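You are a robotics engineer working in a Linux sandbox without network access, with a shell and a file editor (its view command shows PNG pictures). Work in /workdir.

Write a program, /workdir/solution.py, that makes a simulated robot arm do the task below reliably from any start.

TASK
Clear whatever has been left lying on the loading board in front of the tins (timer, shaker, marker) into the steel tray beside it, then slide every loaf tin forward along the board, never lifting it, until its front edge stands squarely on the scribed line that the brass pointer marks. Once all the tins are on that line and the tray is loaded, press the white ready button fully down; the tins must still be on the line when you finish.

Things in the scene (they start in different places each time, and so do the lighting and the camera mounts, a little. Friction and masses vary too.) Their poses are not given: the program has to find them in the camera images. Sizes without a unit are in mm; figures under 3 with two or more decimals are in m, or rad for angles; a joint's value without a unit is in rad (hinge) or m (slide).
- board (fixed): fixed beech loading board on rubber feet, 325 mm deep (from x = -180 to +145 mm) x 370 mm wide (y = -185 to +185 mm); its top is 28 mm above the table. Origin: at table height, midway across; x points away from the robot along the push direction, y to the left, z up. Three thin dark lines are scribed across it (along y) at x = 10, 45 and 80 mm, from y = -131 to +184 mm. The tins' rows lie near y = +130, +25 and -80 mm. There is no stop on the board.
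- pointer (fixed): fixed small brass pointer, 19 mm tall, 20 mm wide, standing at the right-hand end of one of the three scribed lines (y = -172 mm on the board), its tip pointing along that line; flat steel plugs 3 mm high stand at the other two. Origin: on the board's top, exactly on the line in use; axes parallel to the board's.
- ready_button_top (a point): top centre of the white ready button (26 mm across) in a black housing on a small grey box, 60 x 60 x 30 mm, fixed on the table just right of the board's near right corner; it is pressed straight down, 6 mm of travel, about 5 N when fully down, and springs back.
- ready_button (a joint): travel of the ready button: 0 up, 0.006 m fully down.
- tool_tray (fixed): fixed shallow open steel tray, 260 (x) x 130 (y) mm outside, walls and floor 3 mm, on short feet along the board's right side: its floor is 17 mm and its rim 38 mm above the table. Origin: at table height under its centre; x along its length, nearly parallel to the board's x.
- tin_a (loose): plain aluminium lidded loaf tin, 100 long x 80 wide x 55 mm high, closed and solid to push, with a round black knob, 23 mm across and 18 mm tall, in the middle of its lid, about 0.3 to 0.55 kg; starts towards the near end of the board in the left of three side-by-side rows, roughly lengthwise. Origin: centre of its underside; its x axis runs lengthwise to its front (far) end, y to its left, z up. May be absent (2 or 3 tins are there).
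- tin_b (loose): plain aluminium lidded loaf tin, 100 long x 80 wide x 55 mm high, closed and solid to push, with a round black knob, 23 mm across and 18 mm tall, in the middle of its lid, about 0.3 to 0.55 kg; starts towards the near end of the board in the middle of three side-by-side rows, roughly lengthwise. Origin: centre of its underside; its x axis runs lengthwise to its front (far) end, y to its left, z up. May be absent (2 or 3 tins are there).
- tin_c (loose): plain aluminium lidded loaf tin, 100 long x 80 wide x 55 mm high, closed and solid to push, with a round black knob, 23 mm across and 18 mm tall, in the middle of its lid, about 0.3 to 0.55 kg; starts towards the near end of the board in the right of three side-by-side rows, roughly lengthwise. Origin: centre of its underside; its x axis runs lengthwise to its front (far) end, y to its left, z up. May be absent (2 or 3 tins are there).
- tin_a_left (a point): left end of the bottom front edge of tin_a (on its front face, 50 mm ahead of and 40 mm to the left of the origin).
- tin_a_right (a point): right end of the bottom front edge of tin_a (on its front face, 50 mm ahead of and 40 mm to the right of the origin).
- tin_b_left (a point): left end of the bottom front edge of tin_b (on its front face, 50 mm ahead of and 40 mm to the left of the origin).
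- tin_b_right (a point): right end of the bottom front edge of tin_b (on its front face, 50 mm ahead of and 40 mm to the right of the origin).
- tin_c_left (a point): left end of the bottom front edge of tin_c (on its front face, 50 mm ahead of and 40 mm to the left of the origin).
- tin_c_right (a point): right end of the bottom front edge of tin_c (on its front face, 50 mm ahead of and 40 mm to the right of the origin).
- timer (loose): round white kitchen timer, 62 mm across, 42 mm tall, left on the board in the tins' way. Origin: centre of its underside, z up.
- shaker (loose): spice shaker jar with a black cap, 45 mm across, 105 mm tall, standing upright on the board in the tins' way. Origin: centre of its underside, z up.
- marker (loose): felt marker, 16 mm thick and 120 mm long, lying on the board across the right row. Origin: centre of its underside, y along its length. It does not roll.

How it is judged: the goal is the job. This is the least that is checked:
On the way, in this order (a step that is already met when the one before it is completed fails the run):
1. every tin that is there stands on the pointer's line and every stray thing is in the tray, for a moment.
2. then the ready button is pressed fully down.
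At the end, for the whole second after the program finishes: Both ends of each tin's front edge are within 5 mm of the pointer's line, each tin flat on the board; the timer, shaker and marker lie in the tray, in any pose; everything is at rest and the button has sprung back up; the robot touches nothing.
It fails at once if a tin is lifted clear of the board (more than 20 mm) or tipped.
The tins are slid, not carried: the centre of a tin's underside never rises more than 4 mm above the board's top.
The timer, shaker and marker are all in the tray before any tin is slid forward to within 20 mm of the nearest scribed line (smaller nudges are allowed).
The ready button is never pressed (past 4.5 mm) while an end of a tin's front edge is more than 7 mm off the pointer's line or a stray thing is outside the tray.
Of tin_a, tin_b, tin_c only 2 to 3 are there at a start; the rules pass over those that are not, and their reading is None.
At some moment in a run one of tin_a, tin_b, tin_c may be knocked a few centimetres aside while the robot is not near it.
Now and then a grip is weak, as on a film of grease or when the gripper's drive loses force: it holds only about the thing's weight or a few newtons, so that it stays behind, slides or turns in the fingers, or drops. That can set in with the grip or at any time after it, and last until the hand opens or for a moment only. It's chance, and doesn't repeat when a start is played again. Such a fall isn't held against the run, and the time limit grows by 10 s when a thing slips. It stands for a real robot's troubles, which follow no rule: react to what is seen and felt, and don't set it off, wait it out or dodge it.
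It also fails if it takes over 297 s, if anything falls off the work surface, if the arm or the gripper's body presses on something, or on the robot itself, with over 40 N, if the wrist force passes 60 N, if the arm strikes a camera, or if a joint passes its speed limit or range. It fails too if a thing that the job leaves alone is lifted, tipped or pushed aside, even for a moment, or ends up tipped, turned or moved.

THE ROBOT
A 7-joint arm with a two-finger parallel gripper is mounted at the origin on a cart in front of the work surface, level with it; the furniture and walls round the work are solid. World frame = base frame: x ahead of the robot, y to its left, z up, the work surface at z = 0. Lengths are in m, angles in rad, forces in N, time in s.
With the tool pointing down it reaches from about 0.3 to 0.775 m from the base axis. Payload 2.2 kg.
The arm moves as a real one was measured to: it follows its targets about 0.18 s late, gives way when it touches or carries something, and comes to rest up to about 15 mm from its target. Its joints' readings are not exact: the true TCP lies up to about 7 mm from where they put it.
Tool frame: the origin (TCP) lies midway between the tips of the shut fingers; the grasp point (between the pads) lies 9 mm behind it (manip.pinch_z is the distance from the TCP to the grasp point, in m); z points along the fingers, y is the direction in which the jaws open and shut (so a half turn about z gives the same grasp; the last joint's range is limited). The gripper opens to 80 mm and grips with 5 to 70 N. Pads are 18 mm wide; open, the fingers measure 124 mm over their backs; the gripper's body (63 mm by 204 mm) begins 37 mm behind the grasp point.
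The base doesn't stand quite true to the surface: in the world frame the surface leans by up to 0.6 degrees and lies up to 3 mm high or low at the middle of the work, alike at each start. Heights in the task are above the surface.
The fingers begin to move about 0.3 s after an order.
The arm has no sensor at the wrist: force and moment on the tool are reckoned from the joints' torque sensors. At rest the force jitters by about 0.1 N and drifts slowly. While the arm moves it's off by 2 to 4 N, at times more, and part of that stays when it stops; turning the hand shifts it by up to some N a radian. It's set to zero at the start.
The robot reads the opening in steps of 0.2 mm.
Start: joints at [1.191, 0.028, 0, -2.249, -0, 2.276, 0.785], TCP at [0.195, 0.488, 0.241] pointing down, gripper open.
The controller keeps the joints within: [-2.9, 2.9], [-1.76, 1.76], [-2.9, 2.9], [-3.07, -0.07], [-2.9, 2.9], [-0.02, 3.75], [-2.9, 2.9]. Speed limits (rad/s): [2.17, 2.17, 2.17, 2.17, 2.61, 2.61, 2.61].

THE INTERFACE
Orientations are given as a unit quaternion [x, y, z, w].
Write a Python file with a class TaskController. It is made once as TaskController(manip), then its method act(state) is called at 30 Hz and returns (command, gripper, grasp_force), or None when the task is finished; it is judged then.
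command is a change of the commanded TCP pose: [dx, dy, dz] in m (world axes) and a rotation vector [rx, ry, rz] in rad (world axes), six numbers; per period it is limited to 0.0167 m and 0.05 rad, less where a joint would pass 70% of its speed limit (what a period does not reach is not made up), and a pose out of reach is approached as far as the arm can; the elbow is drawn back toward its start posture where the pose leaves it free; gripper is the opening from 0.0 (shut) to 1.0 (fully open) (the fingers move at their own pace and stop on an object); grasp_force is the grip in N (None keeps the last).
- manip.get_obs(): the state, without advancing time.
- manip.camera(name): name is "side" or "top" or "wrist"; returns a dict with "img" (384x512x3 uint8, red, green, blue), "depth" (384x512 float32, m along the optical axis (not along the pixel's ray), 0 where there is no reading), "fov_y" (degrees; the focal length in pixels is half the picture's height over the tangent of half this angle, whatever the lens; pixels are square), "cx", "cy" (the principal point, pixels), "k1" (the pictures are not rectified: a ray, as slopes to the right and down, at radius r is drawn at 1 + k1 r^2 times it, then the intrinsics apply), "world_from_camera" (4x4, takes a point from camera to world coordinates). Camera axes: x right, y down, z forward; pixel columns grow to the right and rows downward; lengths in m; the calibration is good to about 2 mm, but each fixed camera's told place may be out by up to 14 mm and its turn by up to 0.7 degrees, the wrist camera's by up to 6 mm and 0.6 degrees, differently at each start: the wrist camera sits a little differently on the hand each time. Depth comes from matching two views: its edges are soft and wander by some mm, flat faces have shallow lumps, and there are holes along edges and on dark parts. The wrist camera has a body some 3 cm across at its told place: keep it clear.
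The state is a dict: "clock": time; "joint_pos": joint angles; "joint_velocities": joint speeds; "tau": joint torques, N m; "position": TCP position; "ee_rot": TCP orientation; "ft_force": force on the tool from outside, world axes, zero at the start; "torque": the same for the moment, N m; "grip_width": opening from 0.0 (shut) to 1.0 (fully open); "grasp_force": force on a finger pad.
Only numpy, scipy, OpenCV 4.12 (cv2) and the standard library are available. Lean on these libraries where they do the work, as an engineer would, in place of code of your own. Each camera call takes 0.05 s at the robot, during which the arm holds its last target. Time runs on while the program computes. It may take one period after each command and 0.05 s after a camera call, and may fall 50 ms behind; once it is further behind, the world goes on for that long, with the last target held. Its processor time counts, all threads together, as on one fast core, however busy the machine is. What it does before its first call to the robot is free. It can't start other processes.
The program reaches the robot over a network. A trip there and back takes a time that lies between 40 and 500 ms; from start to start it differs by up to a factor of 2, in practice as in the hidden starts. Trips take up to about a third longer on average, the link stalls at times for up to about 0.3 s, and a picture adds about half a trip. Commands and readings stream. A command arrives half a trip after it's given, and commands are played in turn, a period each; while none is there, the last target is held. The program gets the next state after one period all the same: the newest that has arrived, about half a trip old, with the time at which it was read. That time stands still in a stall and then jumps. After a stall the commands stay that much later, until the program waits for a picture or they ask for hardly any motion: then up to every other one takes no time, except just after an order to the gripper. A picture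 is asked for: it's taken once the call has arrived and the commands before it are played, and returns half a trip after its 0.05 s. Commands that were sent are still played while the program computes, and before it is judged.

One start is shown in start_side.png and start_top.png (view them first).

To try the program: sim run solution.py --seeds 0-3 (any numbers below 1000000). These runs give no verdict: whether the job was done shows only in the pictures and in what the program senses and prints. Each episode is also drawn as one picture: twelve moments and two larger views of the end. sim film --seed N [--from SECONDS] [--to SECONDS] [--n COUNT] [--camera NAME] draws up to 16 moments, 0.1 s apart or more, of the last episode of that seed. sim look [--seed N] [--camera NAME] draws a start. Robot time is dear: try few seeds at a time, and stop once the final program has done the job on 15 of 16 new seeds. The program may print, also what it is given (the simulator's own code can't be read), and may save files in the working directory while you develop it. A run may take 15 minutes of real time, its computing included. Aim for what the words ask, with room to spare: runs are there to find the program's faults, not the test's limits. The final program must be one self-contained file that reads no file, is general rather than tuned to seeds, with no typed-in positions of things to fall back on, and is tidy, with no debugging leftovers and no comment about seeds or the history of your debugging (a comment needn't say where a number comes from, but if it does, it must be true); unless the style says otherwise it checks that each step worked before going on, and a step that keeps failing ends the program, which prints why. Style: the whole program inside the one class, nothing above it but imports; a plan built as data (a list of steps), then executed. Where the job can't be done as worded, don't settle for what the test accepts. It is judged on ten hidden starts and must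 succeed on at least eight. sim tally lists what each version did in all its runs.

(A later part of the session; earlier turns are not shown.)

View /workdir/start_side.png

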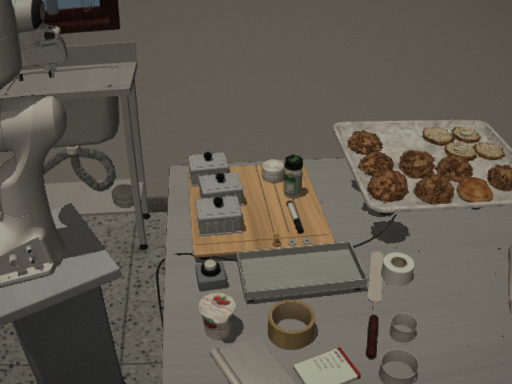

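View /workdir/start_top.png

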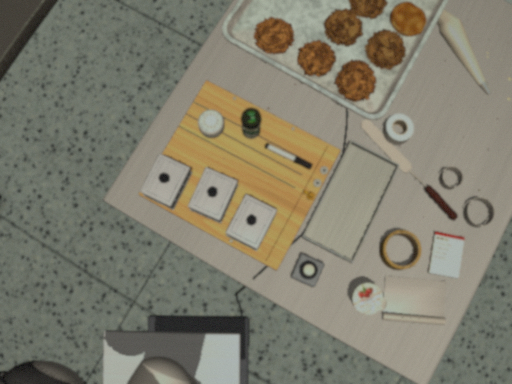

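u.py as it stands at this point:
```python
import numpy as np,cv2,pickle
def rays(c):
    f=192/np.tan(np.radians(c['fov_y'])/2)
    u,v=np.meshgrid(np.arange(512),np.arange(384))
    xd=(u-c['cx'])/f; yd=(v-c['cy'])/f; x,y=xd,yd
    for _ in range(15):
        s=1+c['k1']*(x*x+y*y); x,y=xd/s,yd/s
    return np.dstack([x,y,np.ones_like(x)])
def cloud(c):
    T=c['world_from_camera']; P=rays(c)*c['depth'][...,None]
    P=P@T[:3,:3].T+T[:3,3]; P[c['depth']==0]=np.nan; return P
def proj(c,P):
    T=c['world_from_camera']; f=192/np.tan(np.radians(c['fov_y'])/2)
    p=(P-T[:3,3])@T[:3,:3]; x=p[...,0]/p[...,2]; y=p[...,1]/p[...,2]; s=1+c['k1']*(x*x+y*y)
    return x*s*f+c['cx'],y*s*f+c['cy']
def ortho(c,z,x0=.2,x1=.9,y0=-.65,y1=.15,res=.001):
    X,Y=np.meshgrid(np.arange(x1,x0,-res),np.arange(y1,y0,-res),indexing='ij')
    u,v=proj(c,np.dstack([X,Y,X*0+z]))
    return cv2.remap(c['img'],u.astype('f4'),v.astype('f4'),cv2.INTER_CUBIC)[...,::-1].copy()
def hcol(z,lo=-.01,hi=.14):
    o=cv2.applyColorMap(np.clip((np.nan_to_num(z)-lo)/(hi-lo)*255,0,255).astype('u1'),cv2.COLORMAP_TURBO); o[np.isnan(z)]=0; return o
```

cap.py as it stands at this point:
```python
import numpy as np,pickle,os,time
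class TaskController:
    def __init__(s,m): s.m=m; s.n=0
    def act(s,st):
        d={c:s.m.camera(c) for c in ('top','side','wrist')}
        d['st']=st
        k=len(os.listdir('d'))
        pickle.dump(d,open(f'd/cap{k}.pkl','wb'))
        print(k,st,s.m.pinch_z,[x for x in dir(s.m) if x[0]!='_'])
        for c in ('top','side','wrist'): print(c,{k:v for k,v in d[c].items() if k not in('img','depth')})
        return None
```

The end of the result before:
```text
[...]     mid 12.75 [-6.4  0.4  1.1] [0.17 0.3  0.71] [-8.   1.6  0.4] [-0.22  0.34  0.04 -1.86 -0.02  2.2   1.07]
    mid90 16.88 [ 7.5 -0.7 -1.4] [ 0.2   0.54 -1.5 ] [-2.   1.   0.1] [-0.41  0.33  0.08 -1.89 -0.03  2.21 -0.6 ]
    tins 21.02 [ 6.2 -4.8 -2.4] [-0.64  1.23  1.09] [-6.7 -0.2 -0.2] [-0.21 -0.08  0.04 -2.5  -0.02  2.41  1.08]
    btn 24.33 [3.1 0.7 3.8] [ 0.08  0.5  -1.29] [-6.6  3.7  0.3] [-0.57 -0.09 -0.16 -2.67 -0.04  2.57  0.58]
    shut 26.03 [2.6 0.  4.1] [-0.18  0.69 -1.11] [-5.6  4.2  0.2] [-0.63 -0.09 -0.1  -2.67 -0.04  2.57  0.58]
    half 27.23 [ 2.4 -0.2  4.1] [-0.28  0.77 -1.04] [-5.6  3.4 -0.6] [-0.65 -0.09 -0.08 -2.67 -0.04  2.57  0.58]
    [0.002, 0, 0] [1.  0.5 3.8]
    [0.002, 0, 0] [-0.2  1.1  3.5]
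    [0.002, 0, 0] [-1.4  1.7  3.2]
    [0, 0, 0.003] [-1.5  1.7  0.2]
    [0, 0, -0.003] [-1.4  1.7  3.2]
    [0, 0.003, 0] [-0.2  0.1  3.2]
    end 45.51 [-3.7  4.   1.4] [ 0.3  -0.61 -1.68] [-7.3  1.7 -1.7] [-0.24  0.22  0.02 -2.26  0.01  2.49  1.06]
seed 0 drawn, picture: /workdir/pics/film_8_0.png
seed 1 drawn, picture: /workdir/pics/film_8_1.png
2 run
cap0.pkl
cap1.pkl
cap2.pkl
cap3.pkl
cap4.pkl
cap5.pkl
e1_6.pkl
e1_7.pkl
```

```bash
cd /workdir; python3 -c "
from u import *
log,pics=pickle.load(open('d/e1_6.pkl','rb'))
o=[p['img'][...,::-1] for p in pics[1:10]]
cv2.imwrite('m.png',np.vstack([np.hstack(o[i:i+3]) for i in (0,3,6)]))
o=[hcol(cloud(p)[...,2],-.01,.13) for p in pics[1:10]]
cv2.imwrite('m2.png',np.vstack([np.hstack(o[i:i+3]) for i in (0,3,6)]))
for l in log[-260::6]: print(round(l['clock'],2),(l['cp']*1e3).round(1),((l['position']-l['cp'])*1e3).round(1),l['ft_force'].round(1))
print([ (round(l['clock'],2),round(l['grip_width'],3)) for l in log if 0.003<l['grip_width']<.99][:30])
"
```

View /workdir/m.png

View /workdir/m2.png

```text
36.82 [ 377.3 -140.   150. ] [-10.5 -36.7  -2.8] [-7.5  1.6  0.2]
37.04 [ 385.6 -123.   150. ] [ -9.4 -32.9  -2.8] [-6.2  0.7  0.2]
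37.23 [ 393.2 -107.2  150. ] [-10.  -31.3  -2.8] [-7.8  1.3 -1.3]
37.43 [400.  -93.2 150. ] [-10.7 -28.2  -2.8] [-5.2  1.6 -0.2]
37.64 [405.7 -81.4 150. ] [-11.3 -23.9  -2.7] [-6.3  2.1 -1. ]
37.81 [410.2 -72.1 150. ] [-12.6 -21.9  -2.5] [-7.4  2.2  0.1]
38.03 [413.4 -65.5 150. ] [-11.2 -16.2  -1.2] [-7.1  3.  -0.2]
38.23 [415.1 -61.9 150. ] [ -9.4 -11.9   0.2] [-5.3  2.1 -1.2]
38.43 [415.5 -61.2 150. ] [-7.1 -6.   1.2] [-6.3 -1.2 -1. ]
38.64 [415.5 -61.2 150. ] [-5.8 -2.1  1.6] [-5.7  2.5  0.2]
38.84 [415.5 -61.2 150. ] [-5.7 -1.8  1.6] [-6.5  2.6  0.8]
38.92 [415.5 -61.2 150. ] [-5.7 -1.9  1.6] [-6.2  2.6  0.8]
39.24 [415.5 -61.2 150. ] [-5.7 -1.8  1.5] [-6.3  3.1  1. ]
39.43 [415.5 -61.2 150. ] [-5.7 -1.7  1.5] [-6.3  3.   1. ]
39.64 [416.2 -61.6 150. ] [-6.4 -1.3  1.5] [-6.3  3.1  1.2]
39.84 [417.8 -62.4 150. ] [-8.  -0.4  1.5] [-6.8  3.2  0.3]
40.04 [420.3 -63.7 150. ] [-10.2   0.9   1.6] [-6.8  2.8  0.4]
40.24 [423.5 -65.3 150. ] [-12.5   2.2   1.7] [-8.4  3.2  1.2]
40.44 [427.5 -67.3 150. ] [-14.6   3.5   1.8] [-8.7  4.2  0.5]
40.64 [432.2 -69.7 150. ] [-16.4   4.7   1.9] [-6.4  4.   1.5]
40.84 [437.6 -72.4 150. ] [-18.1   6.    1.9] [-7.   4.3 -0.4]
41.04 [443.4 -75.4 150. ] [-19.5   7.2   2. ] [-6.3  3.3  0.1]
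41.23 [449.8 -78.6 150. ] [-20.9   8.4   1.9] [-7.7  3.8  0.4]
41.44 [456.5 -81.9 150. ] [-21.5   9.3   1.9] [-9.7  2.9  1.4]
41.64 [463.4 -85.5 150. ] [-22.3  10.2   1.8] [-8.5  3.2  0.1]
41.83 [470.5 -89.  150. ] [-23.2  11.    1.9] [-8.1  1.8 -0.4]
42.02 [477.6 -92.7 150. ] [-24.2  11.9   2. ] [-7.8  5.1  0.1]
42.23 [484.7 -96.2 150. ] [-24.   12.2   2.1] [-9.   2.7  0.3]
42.44 [491.6 -99.7 150. ] [-23.2  12.2   2.1] [-8.2  2.6 -0.1]
42.64 [ 498.3 -103.1  150. ] [-22.7  12.2   2.1] [-9.3  3.6  0.5]
42.83 [ 504.5 -106.2  150. ] [-22.5  12.3   2.2] [-9.2  1.2 -1.6]
43.02 [ 510.3 -109.2  150. ] [-21.4  12.    2.1] [-9.2  3.2  0.4]
43.24 [ 515.5 -111.8  150. ] [-19.5  11.2   2.1] [-9.7  3.5 -0.3]
43.44 [ 520.1 -114.1  150. ] [-18.   10.6   2.1] [-6.8  4.1 -0.5]
43.64 [ 524.  -116.1  150. ] [-16.2   9.9   2. ] [-6.8  2.6 -2. ]
43.84 [ 527.1 -117.7  150. ] [-14.2   9.    2. ] [-5.8  3.2  0.4]
44.03 [ 529.4 -118.8  150. ] [-12.3   8.2   1.9] [-8.5  2.2  0.7]
44.24 [ 530.9 -119.6  150. ] [-9.8  7.1  1.8] [-8.4  3.1 -0.7]
44.44 [ 531.5 -119.9  150. ] [-7.5  6.   1.7] [-8.6  4.  -0.1]
44.62 [ 531.5 -119.9  150. ] [-5.6  5.1  1.6] [-7.3  2.6 -2.8]
44.83 [ 531.5 -119.9  150. ] [-4.2  4.4  1.5] [-7.5  2.3 -2.9]
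45.02 [ 531.5 -119.9  150. ] [-3.7  4.2  1.4] [-7.4  1.5 -1.4]
45.24 [ 531.5 -119.9  150. ] [-3.7  4.1  1.4] [-7.8  1.6 -1.5]
45.44 [ 531.5 -119.9  150. ] [-3.7  4.1  1.4] [-7.3  1.7 -1.4]
[(24.97, 0.979), (25.0, 0.949), (25.03, 0.915), (25.07, 0.876), (25.1, 0.837), (25.12, 0.815), (25.16, 0.764), (25.19, 0.721), (25.23, 0.67), (25.26, 0.64), (25.3, 0.588), (25.33, 0.546), (25.37, 0.506), (25.4, 0.464), (25.43, 0.421), (25.47, 0.382), (25.5, 0.339), (25.53, 0.297), (25.57, 0.258), (25.6, 0.215), (25.63, 0.173), (25.66, 0.142), (25.7, 0.091), (25.73, 0.061), (25.77, 0.024), (25.8, 0.012), (25.83, 0.006), (25.87, 0.006), (25.89, 0.006), (25.91, 0.006)]
```

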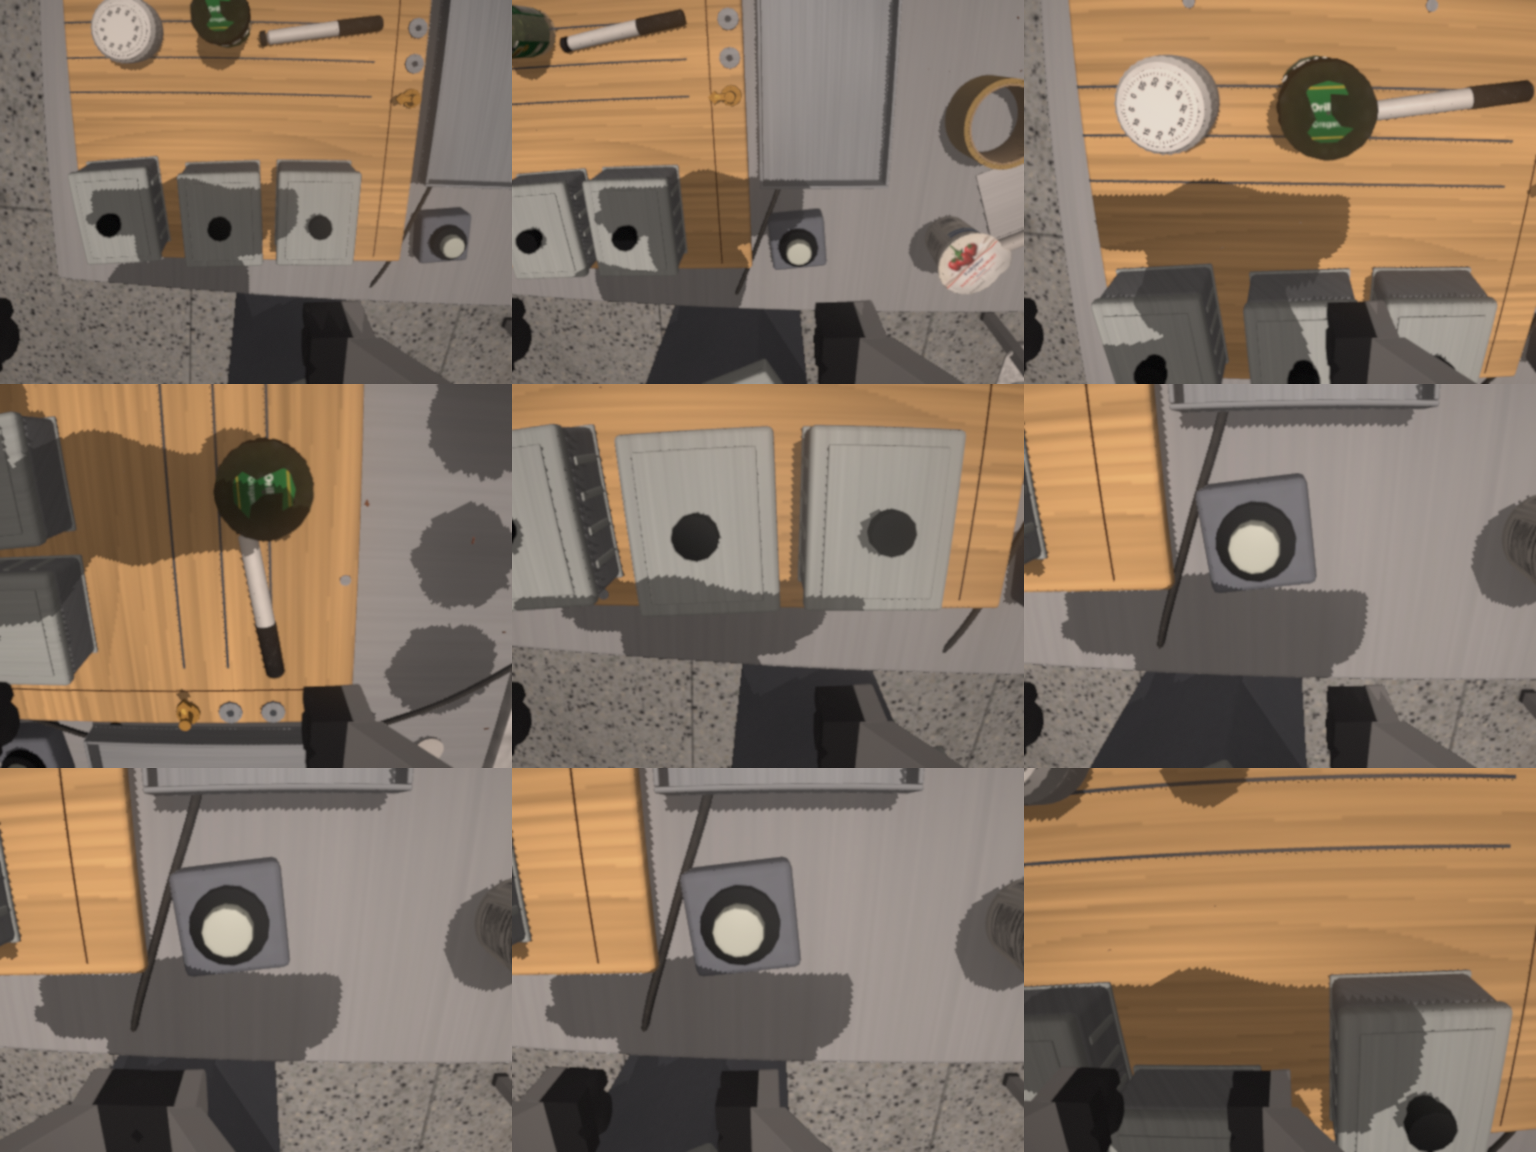

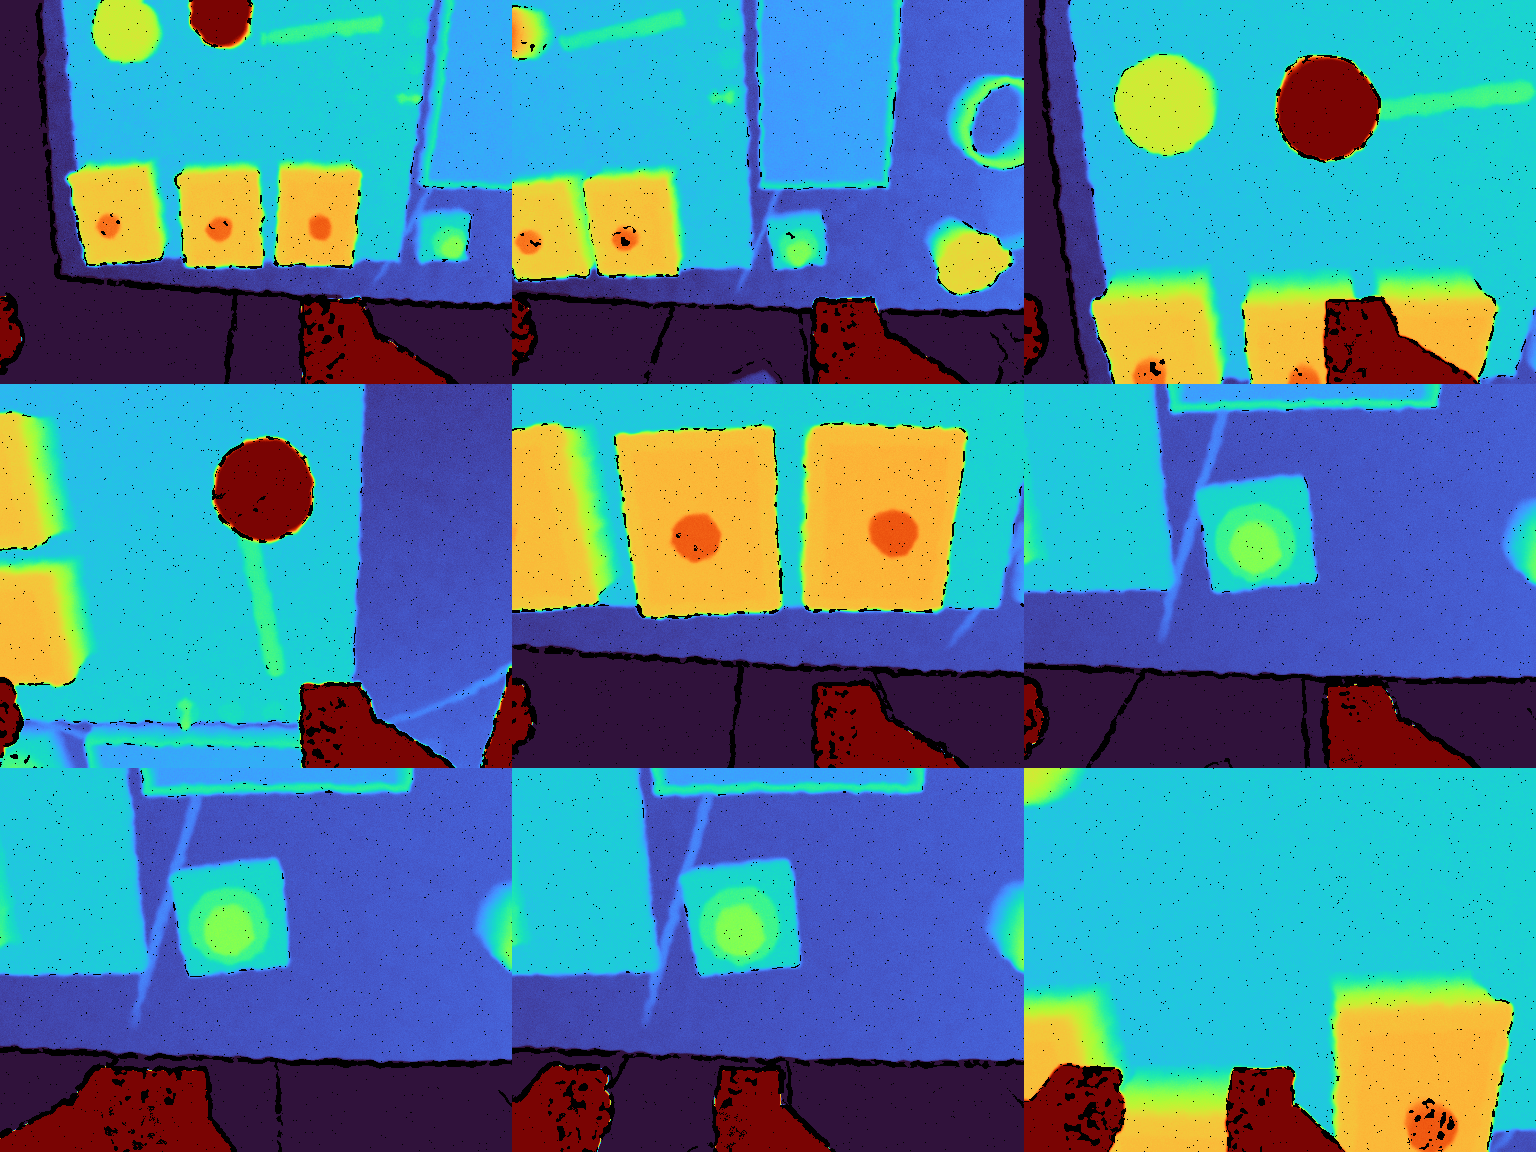

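```bash
cd /workdir; cat > a1.py <<'E'
from u import *
from scipy.spatial.transform import Rotation as R
exec(open('exp1.py').read().split('class ')[0])
ims=[]
for f in ('d/e1_6.pkl','d/e1_7.pkl'):
    log,pics=pickle.load(open(f,'rb'))
    for p in pics[1:]:
        st=p['st']; Rm=R.from_quat(st['ee_rot']).as_matrix(); T=p['world_from_camera']
        if p['n'] not in('shut','hi'): continue
        print(p['n'],(Rm.T@(T[:3,3]-st['position'])*1e3).round(2),R.from_matrix(Rm.T@T[:3,:3]).as_euler('xyz',degrees=True).round(2))
        Q=(cloud(p)-st['position'])@Rm*1e3
        m=(Q[...,2]<15)
        q=Q[m]
        im=np.zeros((400,1000,3),'u1')
        for a,c in zip(q,p['img'][m]):
            cv2.circle(im,(int(300+a[1]*5),int(300+a[2]*5)),0,(255,255,255)); cv2.circle(im,(int(750+a[0]*5),int(300+a[2]*5)),0,(255,255,255))
        for k in range(-60,61,10):
            cv2.line(im,(300+k*5,0),(300+k*5,400),(0,0,255 if k==0 else 80));cv2.line(im,(0,300+k*5),(1000,300+k*5),(0,0,255 if k==0 else 80))
        for k in range(-20,41,10):cv2.line(im,(750+k*5,0),(750+k*5,400),(0,255 if k==0 else 80,0))
        ims.append(im)
cv2.imwrite('m.png',np.vstack([np.hstack(ims[:2]),np.hstack(ims[2:])]))
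for k in range(6):
    c=pickle.load(open(f'd/cap{k}.pkl','rb'))['top']; o,a,wh=board(c); P=cloud(c)
    x=(P[...,0]-o[0])*np.cos(a)+(P[...,1]-o[1])*np.sin(a); y=-(P[...,0]-o[0])*np.sin(a)+(P[...,1]-o[1])*np.cos(a)
    zb=np.nanmedian(P[...,2][(abs(x+.02)<.03)&(abs(y)<.15)]); h=P[...,2]-zb
    print(k,o.round(3),round(np.degrees(a),1),round(zb,3),[ round(np.percentile(x[(h>.06)&(x>.16)&(abs(y-yy)<.02)],.5),3) for yy in (.1,0,-.08)],np.nanmedian(h[(x>.22)&(x<.25)&(abs(y)<.1)]).round(3),np.percentile(y[(h>.06)&(x>.16)&(x<.3)],.2).round(3))
log,pics=pickle.load(open('d/e1_7.pkl','rb'))
cv2.imwrite('m2.png',np.vstack([np.hstack([cv2.resize(p['img'][...,::-1],None,fx=1.8,fy=1.8,interpolation=cv2.INTER_CUBIC) for p in pp]) for pp in ((pics[1],pics[4]),(pics[7],pics[9]))]))
E
python3 a1.py
```

View /workdir/m.png

View /workdir/m2.png

```text
hi [ 65.13  24.02 -91.68] [-1.794e+01  3.000e-02  9.002e+01]
shut [ 65.14  24.03 -91.67] [-1.793e+01  2.000e-02  9.003e+01]
hi [ 65.09  24.04 -91.76] [-1.792e+01  9.000e-02  9.001e+01]
shut [ 65.13  24.03 -91.67] [-1.794e+01  2.000e-02  9.003e+01]
0 [ 0.558 -0.171] -33.9 0.039 [np.float64(0.194), np.float64(0.205), np.float64(0.209)] 0.098 -0.2
1 [ 0.542 -0.186] -29.5 0.032 [np.float64(0.209), np.float64(0.205), np.float64(0.206)] 0.099 -0.218
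2 [ 0.549 -0.129] -26.8 0.019 [np.float64(0.216), np.float64(0.212), np.float64(0.203)] 0.094 -0.268
3 [ 0.573 -0.176] -34.7 0.02 [np.float64(0.193), np.float64(0.196), np.float64(0.197)] 0.11 -0.211
4 [ 0.566 -0.161] -34.3 0.008 [np.float64(0.183), np.float64(0.189), np.float64(0.193)] 0.116 -0.225
5 [ 0.571 -0.153] -32.7 0.015 [np.float64(0.198), np.float64(0.203), np.float64(0.205)] 0.1 -0.242
```

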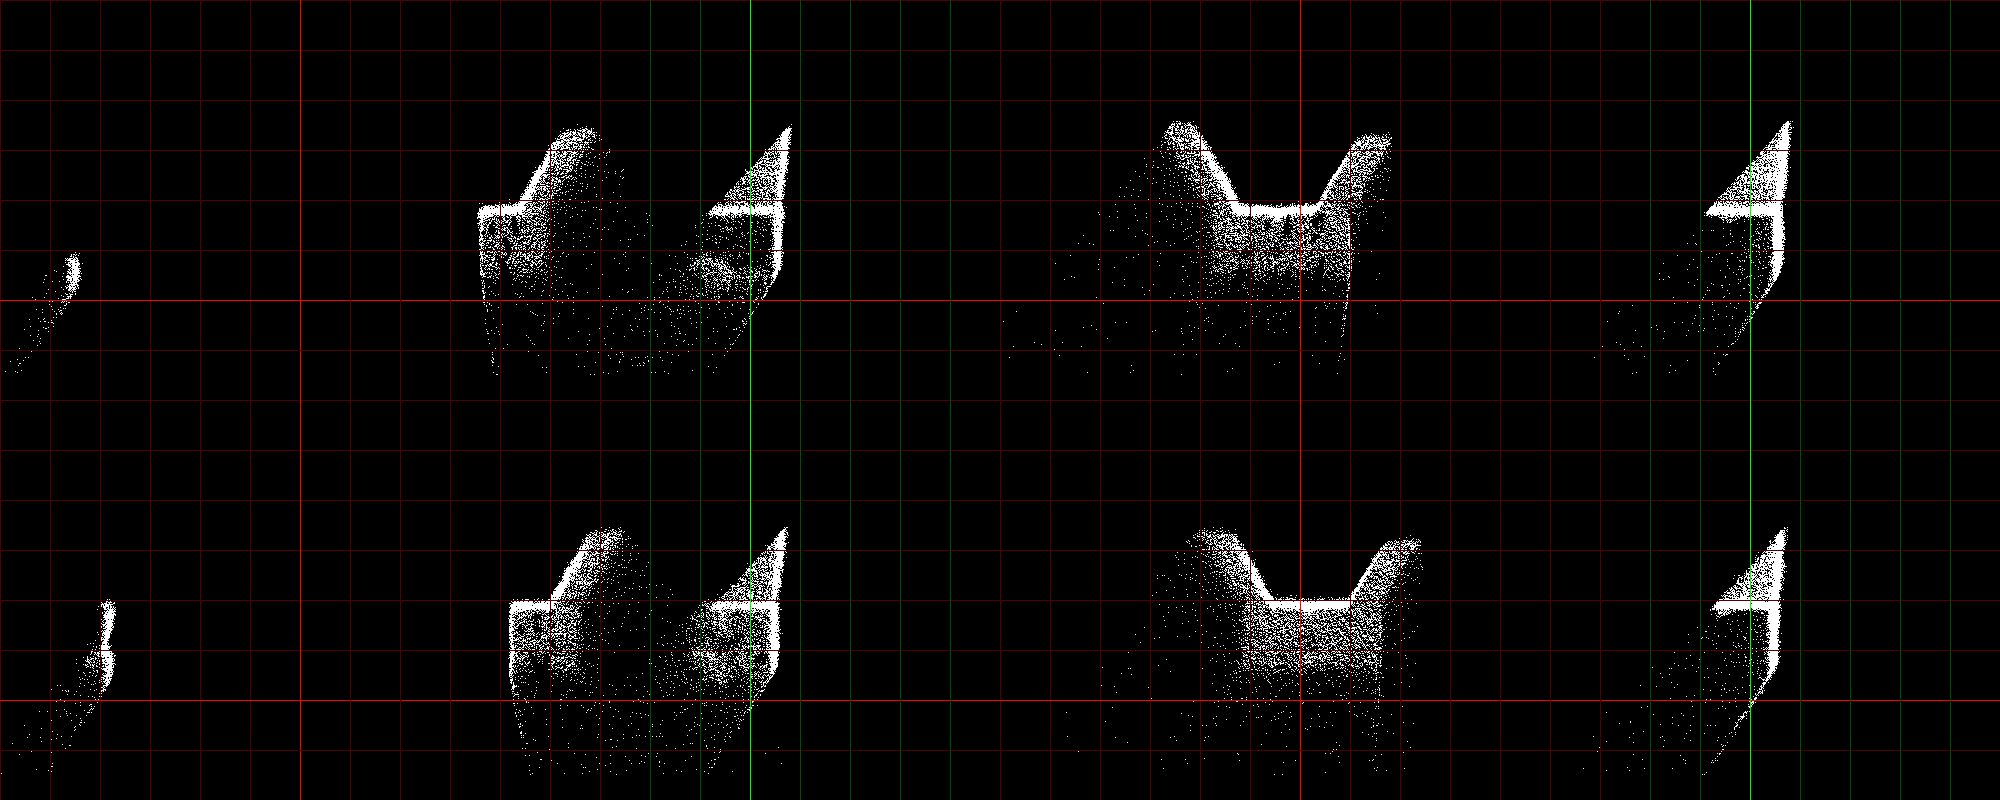

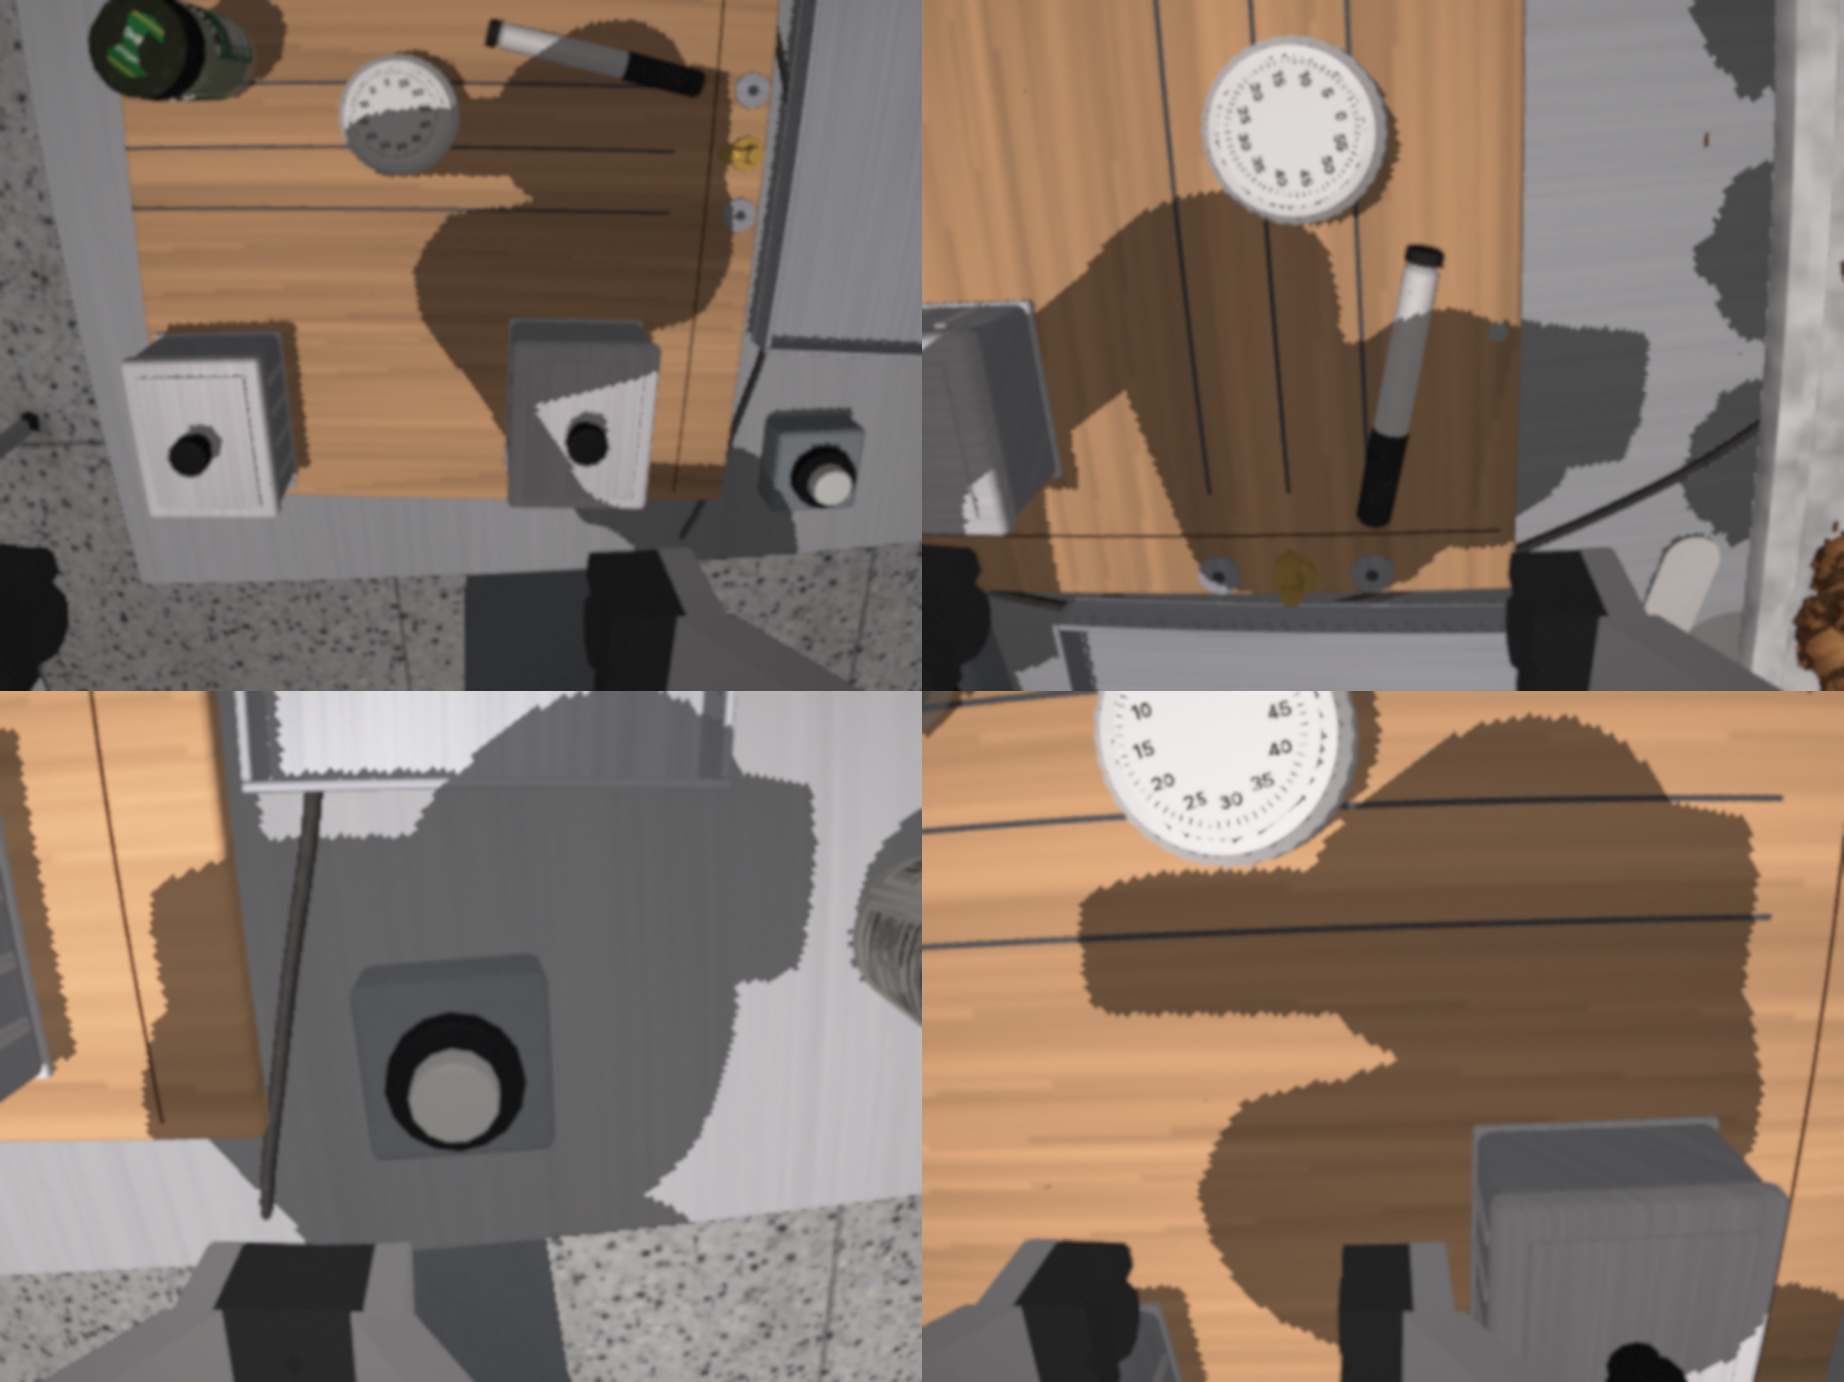

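```bash
cd /workdir; cat > a2.py <<'E'
from u import *
from scipy.spatial.transform import Rotation as R
DH=[(0,.333,0),(0,0,-np.pi/2),(0,.316,np.pi/2),(.0825,0,np.pi/2),(-.0825,.384,-np.pi/2),(0,0,np.pi/2),(.088,0,np.pi/2)]
def fk(q,p=None):
    T=np.eye(4);Z=[];O=[]
    for (a,d,al),t in zip(DH,q):
        ca,sa,c,s=np.cos(al),np.sin(al),np.cos(t),np.sin(t)
        T=T@np.array([[c,-s,0,a],[s*ca,c*ca,-sa,-d*sa],[s*sa,c*sa,ca,d*ca],[0,0,0,1]]);Z.append(T[:3,2]);O.append(T[:3,3])
    Z=np.array(Z);O=np.array(O)
    return T,np.vstack([np.cross(Z,p-O).T,Z.T])
if __name__=='__main__':
  for f in ('d/e1_6.pkl','d/e1_7.pkl'):
    log,pics=pickle.load(open(f,'rb'))
    T,J=fk(log[0]['joint_pos'],log[0]['position']); print(T[:3,:3].T@(log[0]['position']-T[:3,3]))
    q=np.array([l['joint_pos'] for l in log]); cp=np.array([l['cp'] for l in log]); cr=R.from_quat([l['cr'] for l in log])
    p=np.array([l['position'] for l in log]); r=R.from_quat([l['ee_rot'] for l in log])
    print('lag',[(k,round(np.sqrt(((p[k:]-cp[:len(p)-k])**2).sum(1).mean())*1e3,1)) for k in range(8,18)])
    s=np.zeros(7);S=[]
    for i in range(len(q)):
        s=np.clip(s+(q[i]-q[max(i-1,0)])/.001,-1,1);S.append(s)
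    S=np.array(S)
    A=[];b=[]
    k=int(np.argmin([np.sqrt(((p[k:]-cp[:len(p)-k])**2).sum(1).mean()) for k in range(1,20)]))+1
    for i in range(30,len(q)):
        if np.abs(log[i]['joint_velocities']).max()>.06 or np.linalg.norm(cp[i]-cp[i-25])>.04 or (cr[i]*cr[i-25].inv()).magnitude()>.05: continue
        J=fk(q[i],p[i])[1]; W=np.array([1,1,1,.2,.2,.2])
        e=np.r_[cp[i-k]-p[i],(cr[i-k]*r[i].inv()).as_rotvec()]
        A.append(W[:,None]*np.hstack([J*S[i],J]));b.append(W*e)
    A=np.vstack(A);b=np.concatenate(b);w=np.linalg.lstsq(A,b,rcond=None)[0]
    print(k,(w*1e3).round(1),(b.reshape(-1,6).std(0)*1e3).round(1),((b-A@w).reshape(-1,6).std(0)*1e3).round(1))
    for i in range(700,1000,15): print(round(log[i]['clock'],2),((q[i]-q[i-15])*1e3).round(1))
    for p in pics[1:]:
        print(p['n'],((p['st']['position']+R.from_quat(p['st']['ee_rot']).apply([.06513,.02403,-.09167])-p['world_from_camera'][:3,3])*1e3).round(2),end=' ')
E
python3 a2.py
```

```text
[-4.38234518e-16 -3.62882467e-16  2.19200000e-01]
lag [(8, np.float64(10.3)), (9, np.float64(8.5)), (10, np.float64(7.4)), (11, np.float64(7.5)), (12, np.float64(8.6)), (13, np.float64(10.4)), (14, np.float64(12.7)), (15, np.float64(15.2)), (16, np.float64(17.8)), (17, np.float64(20.5))]
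10 [  2.8   4.5   0.7   5.2   3.2   4.2  16.3  54.6   1.6 -58.8   0.8  16.4
   8.1 -15.9] [4.3 2.1 2.  1.1 1.6 3.1] [3.4 1.5 1.4 0.8 1.6 1. ]
24.76 [-30.7   0.   30.9   0.    0.    0.   -1.4]
25.26 [-19.1   0.   19.5  -0.   -0.   -0.   -0.8]
25.77 [-19.1   0.1  19.3   0.   -0.   -0.   -0.9]
26.47 [-17.5   0.1  17.6  -0.    0.    0.   -0.8]
26.98 [-11.2   0.   11.4   0.   -0.    0.   -0.4]
27.77 [-12.1   0.1  12.2   0.    0.   -0.   -0.5]
28.27 [-5.9  0.8  9.  -0.   0.   0.5 -0. ]
28.77 [-7.3  0.1  7.3 -0.   0.   0.1  0. ]
29.26 [-5.2  0.5  7.   0.   0.   0.9  0. ]
29.77 [-4.3  0.7  5.5  0.  -0.   0.7  0. ]
30.27 [-3.9  0.   4.1 -0.   0.   0.1 -0. ]
30.77 [-1.9  1.1  4.6 -0.  -0.   1.5  0. ]
31.27 [-2.5 -0.   2.5 -0.  -0.   0.   0. ]
31.77 [-2.1  0.   2.1  0.  -0.   0.  -0. ]
32.27 [-1.7 -0.   1.7 -0.   0.  -0.   0. ]
32.76 [-1.4 -0.   1.4 -0.   0.   0.  -0. ]
33.27 [-1.2  0.   1.2  0.   0.2 -0.  -0. ]
33.77 [-1.   0.   1.  -0.   0.1  0.   0. ]
34.27 [-0.1 -0.   4.5 -0.   1.5 -0.  -0. ]
34.77 [ 0.  0.  0. -0.  0. -0. -0.]
hi [-0.01 -0.01 -0.01] hi2 [-0.   -0.   -0.01] mid [-0.    0.02 -0.  ] mid90 [-0.02 -0.02 -0.05] tins [ 0.01  0.1  -0.01] btn [-0.   -0.01  0.03] shut [-0.01 -0.   -0.  ] half [-0.   -0.01  0.  ] end [-0.01 -0.01 -0.  ] [-3.89851996e-16 -4.32325616e-16  2.19200000e-01]
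lag [(8, np.float64(16.9)), (9, np.float64(14.3)), (10, np.float64(11.9)), (11, np.float64(9.8)), (12, np.float64(8.2)), (13, np.float64(7.5)), (14, np.float64(8.0)), (15, np.float64(9.4)), (16, np.float64(11.4)), (17, np.float64(13.8))]
13 [  1.7  12.5  -1.2  13.6   5.3   4.2  19.2  17.7  -0.  -20.8  -2.7   6.8
   6.8 -12.9] [4.2 2.3 1.2 1.3 1.7 3. ] [2.1 1.9 1.2 1.  1.5 0.9]
25.08 [-28.    0.   27.9  -0.1  -0.    0.   -0.9]
26.12 [-35.6  -0.   35.6  -0.1   0.    0.   -1. ]
26.6 [-15.4   0.   15.6  -0.    0.    0.   -0.3]
26.92 [-11.5   0.   11.5  -0.   -0.   -0.   -0.3]
28.02 [-25.   -0.   25.   -0.1   0.    0.   -0.7]
28.42 [-8.2 -0.   8.3 -0.  -0.  -0.  -0.2]
29.57 [-13.    0.   13.4  -0.    0.    0.1  -0.4]
30.08 [-6.   0.   8.6 -0.  -0.   0.6  0. ]
30.56 [-5.1  0.   5.  -0.   0.   0.   0. ]
31.07 [-4.5  0.   6.2  0.   0.   0.5  0. ]
31.59 [-4.  -0.   5.2 -0.  -0.   0.3 -0. ]
32.08 [-3.5  0.   3.7  0.   0.   0.1  0. ]
32.58 [-2.1  0.   4.9 -0.  -0.   0.8 -0. ]
33.08 [-2.5 -0.   2.3  0.   0.   0.   0. ]
33.59 [-1.9  0.   2.   0.  -0.  -0.  -0. ]
34.08 [-1.5  0.   1.5 -0.   0.  -0.   0. ]
34.59 [-1.3 -0.   1.3 -0.   0.  -0.   0. ]
35.09 [-1.   0.   1.1  0.  -0.   0.   0. ]
35.58 [-0.7 -0.   1.4  0.   0.   0.  -0. ]
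36.07 [ 0.  -0.   3.3  0.  -0.  -0.  -0. ]
hi [ 0.04 -0.01 -0.09] hi2 [-0.01 -0.01 -0.  ] mid [-0.02 -0.04 -0.01] mid90 [-0.03 -0.02 -0.08] tins [-0. -0. -0.] btn [-0.01 -0.    0.  ] shut [-0.01  0.    0.  ] half [ 0.01  0.01 -0.  ] end [-0.  0. -0.]
```

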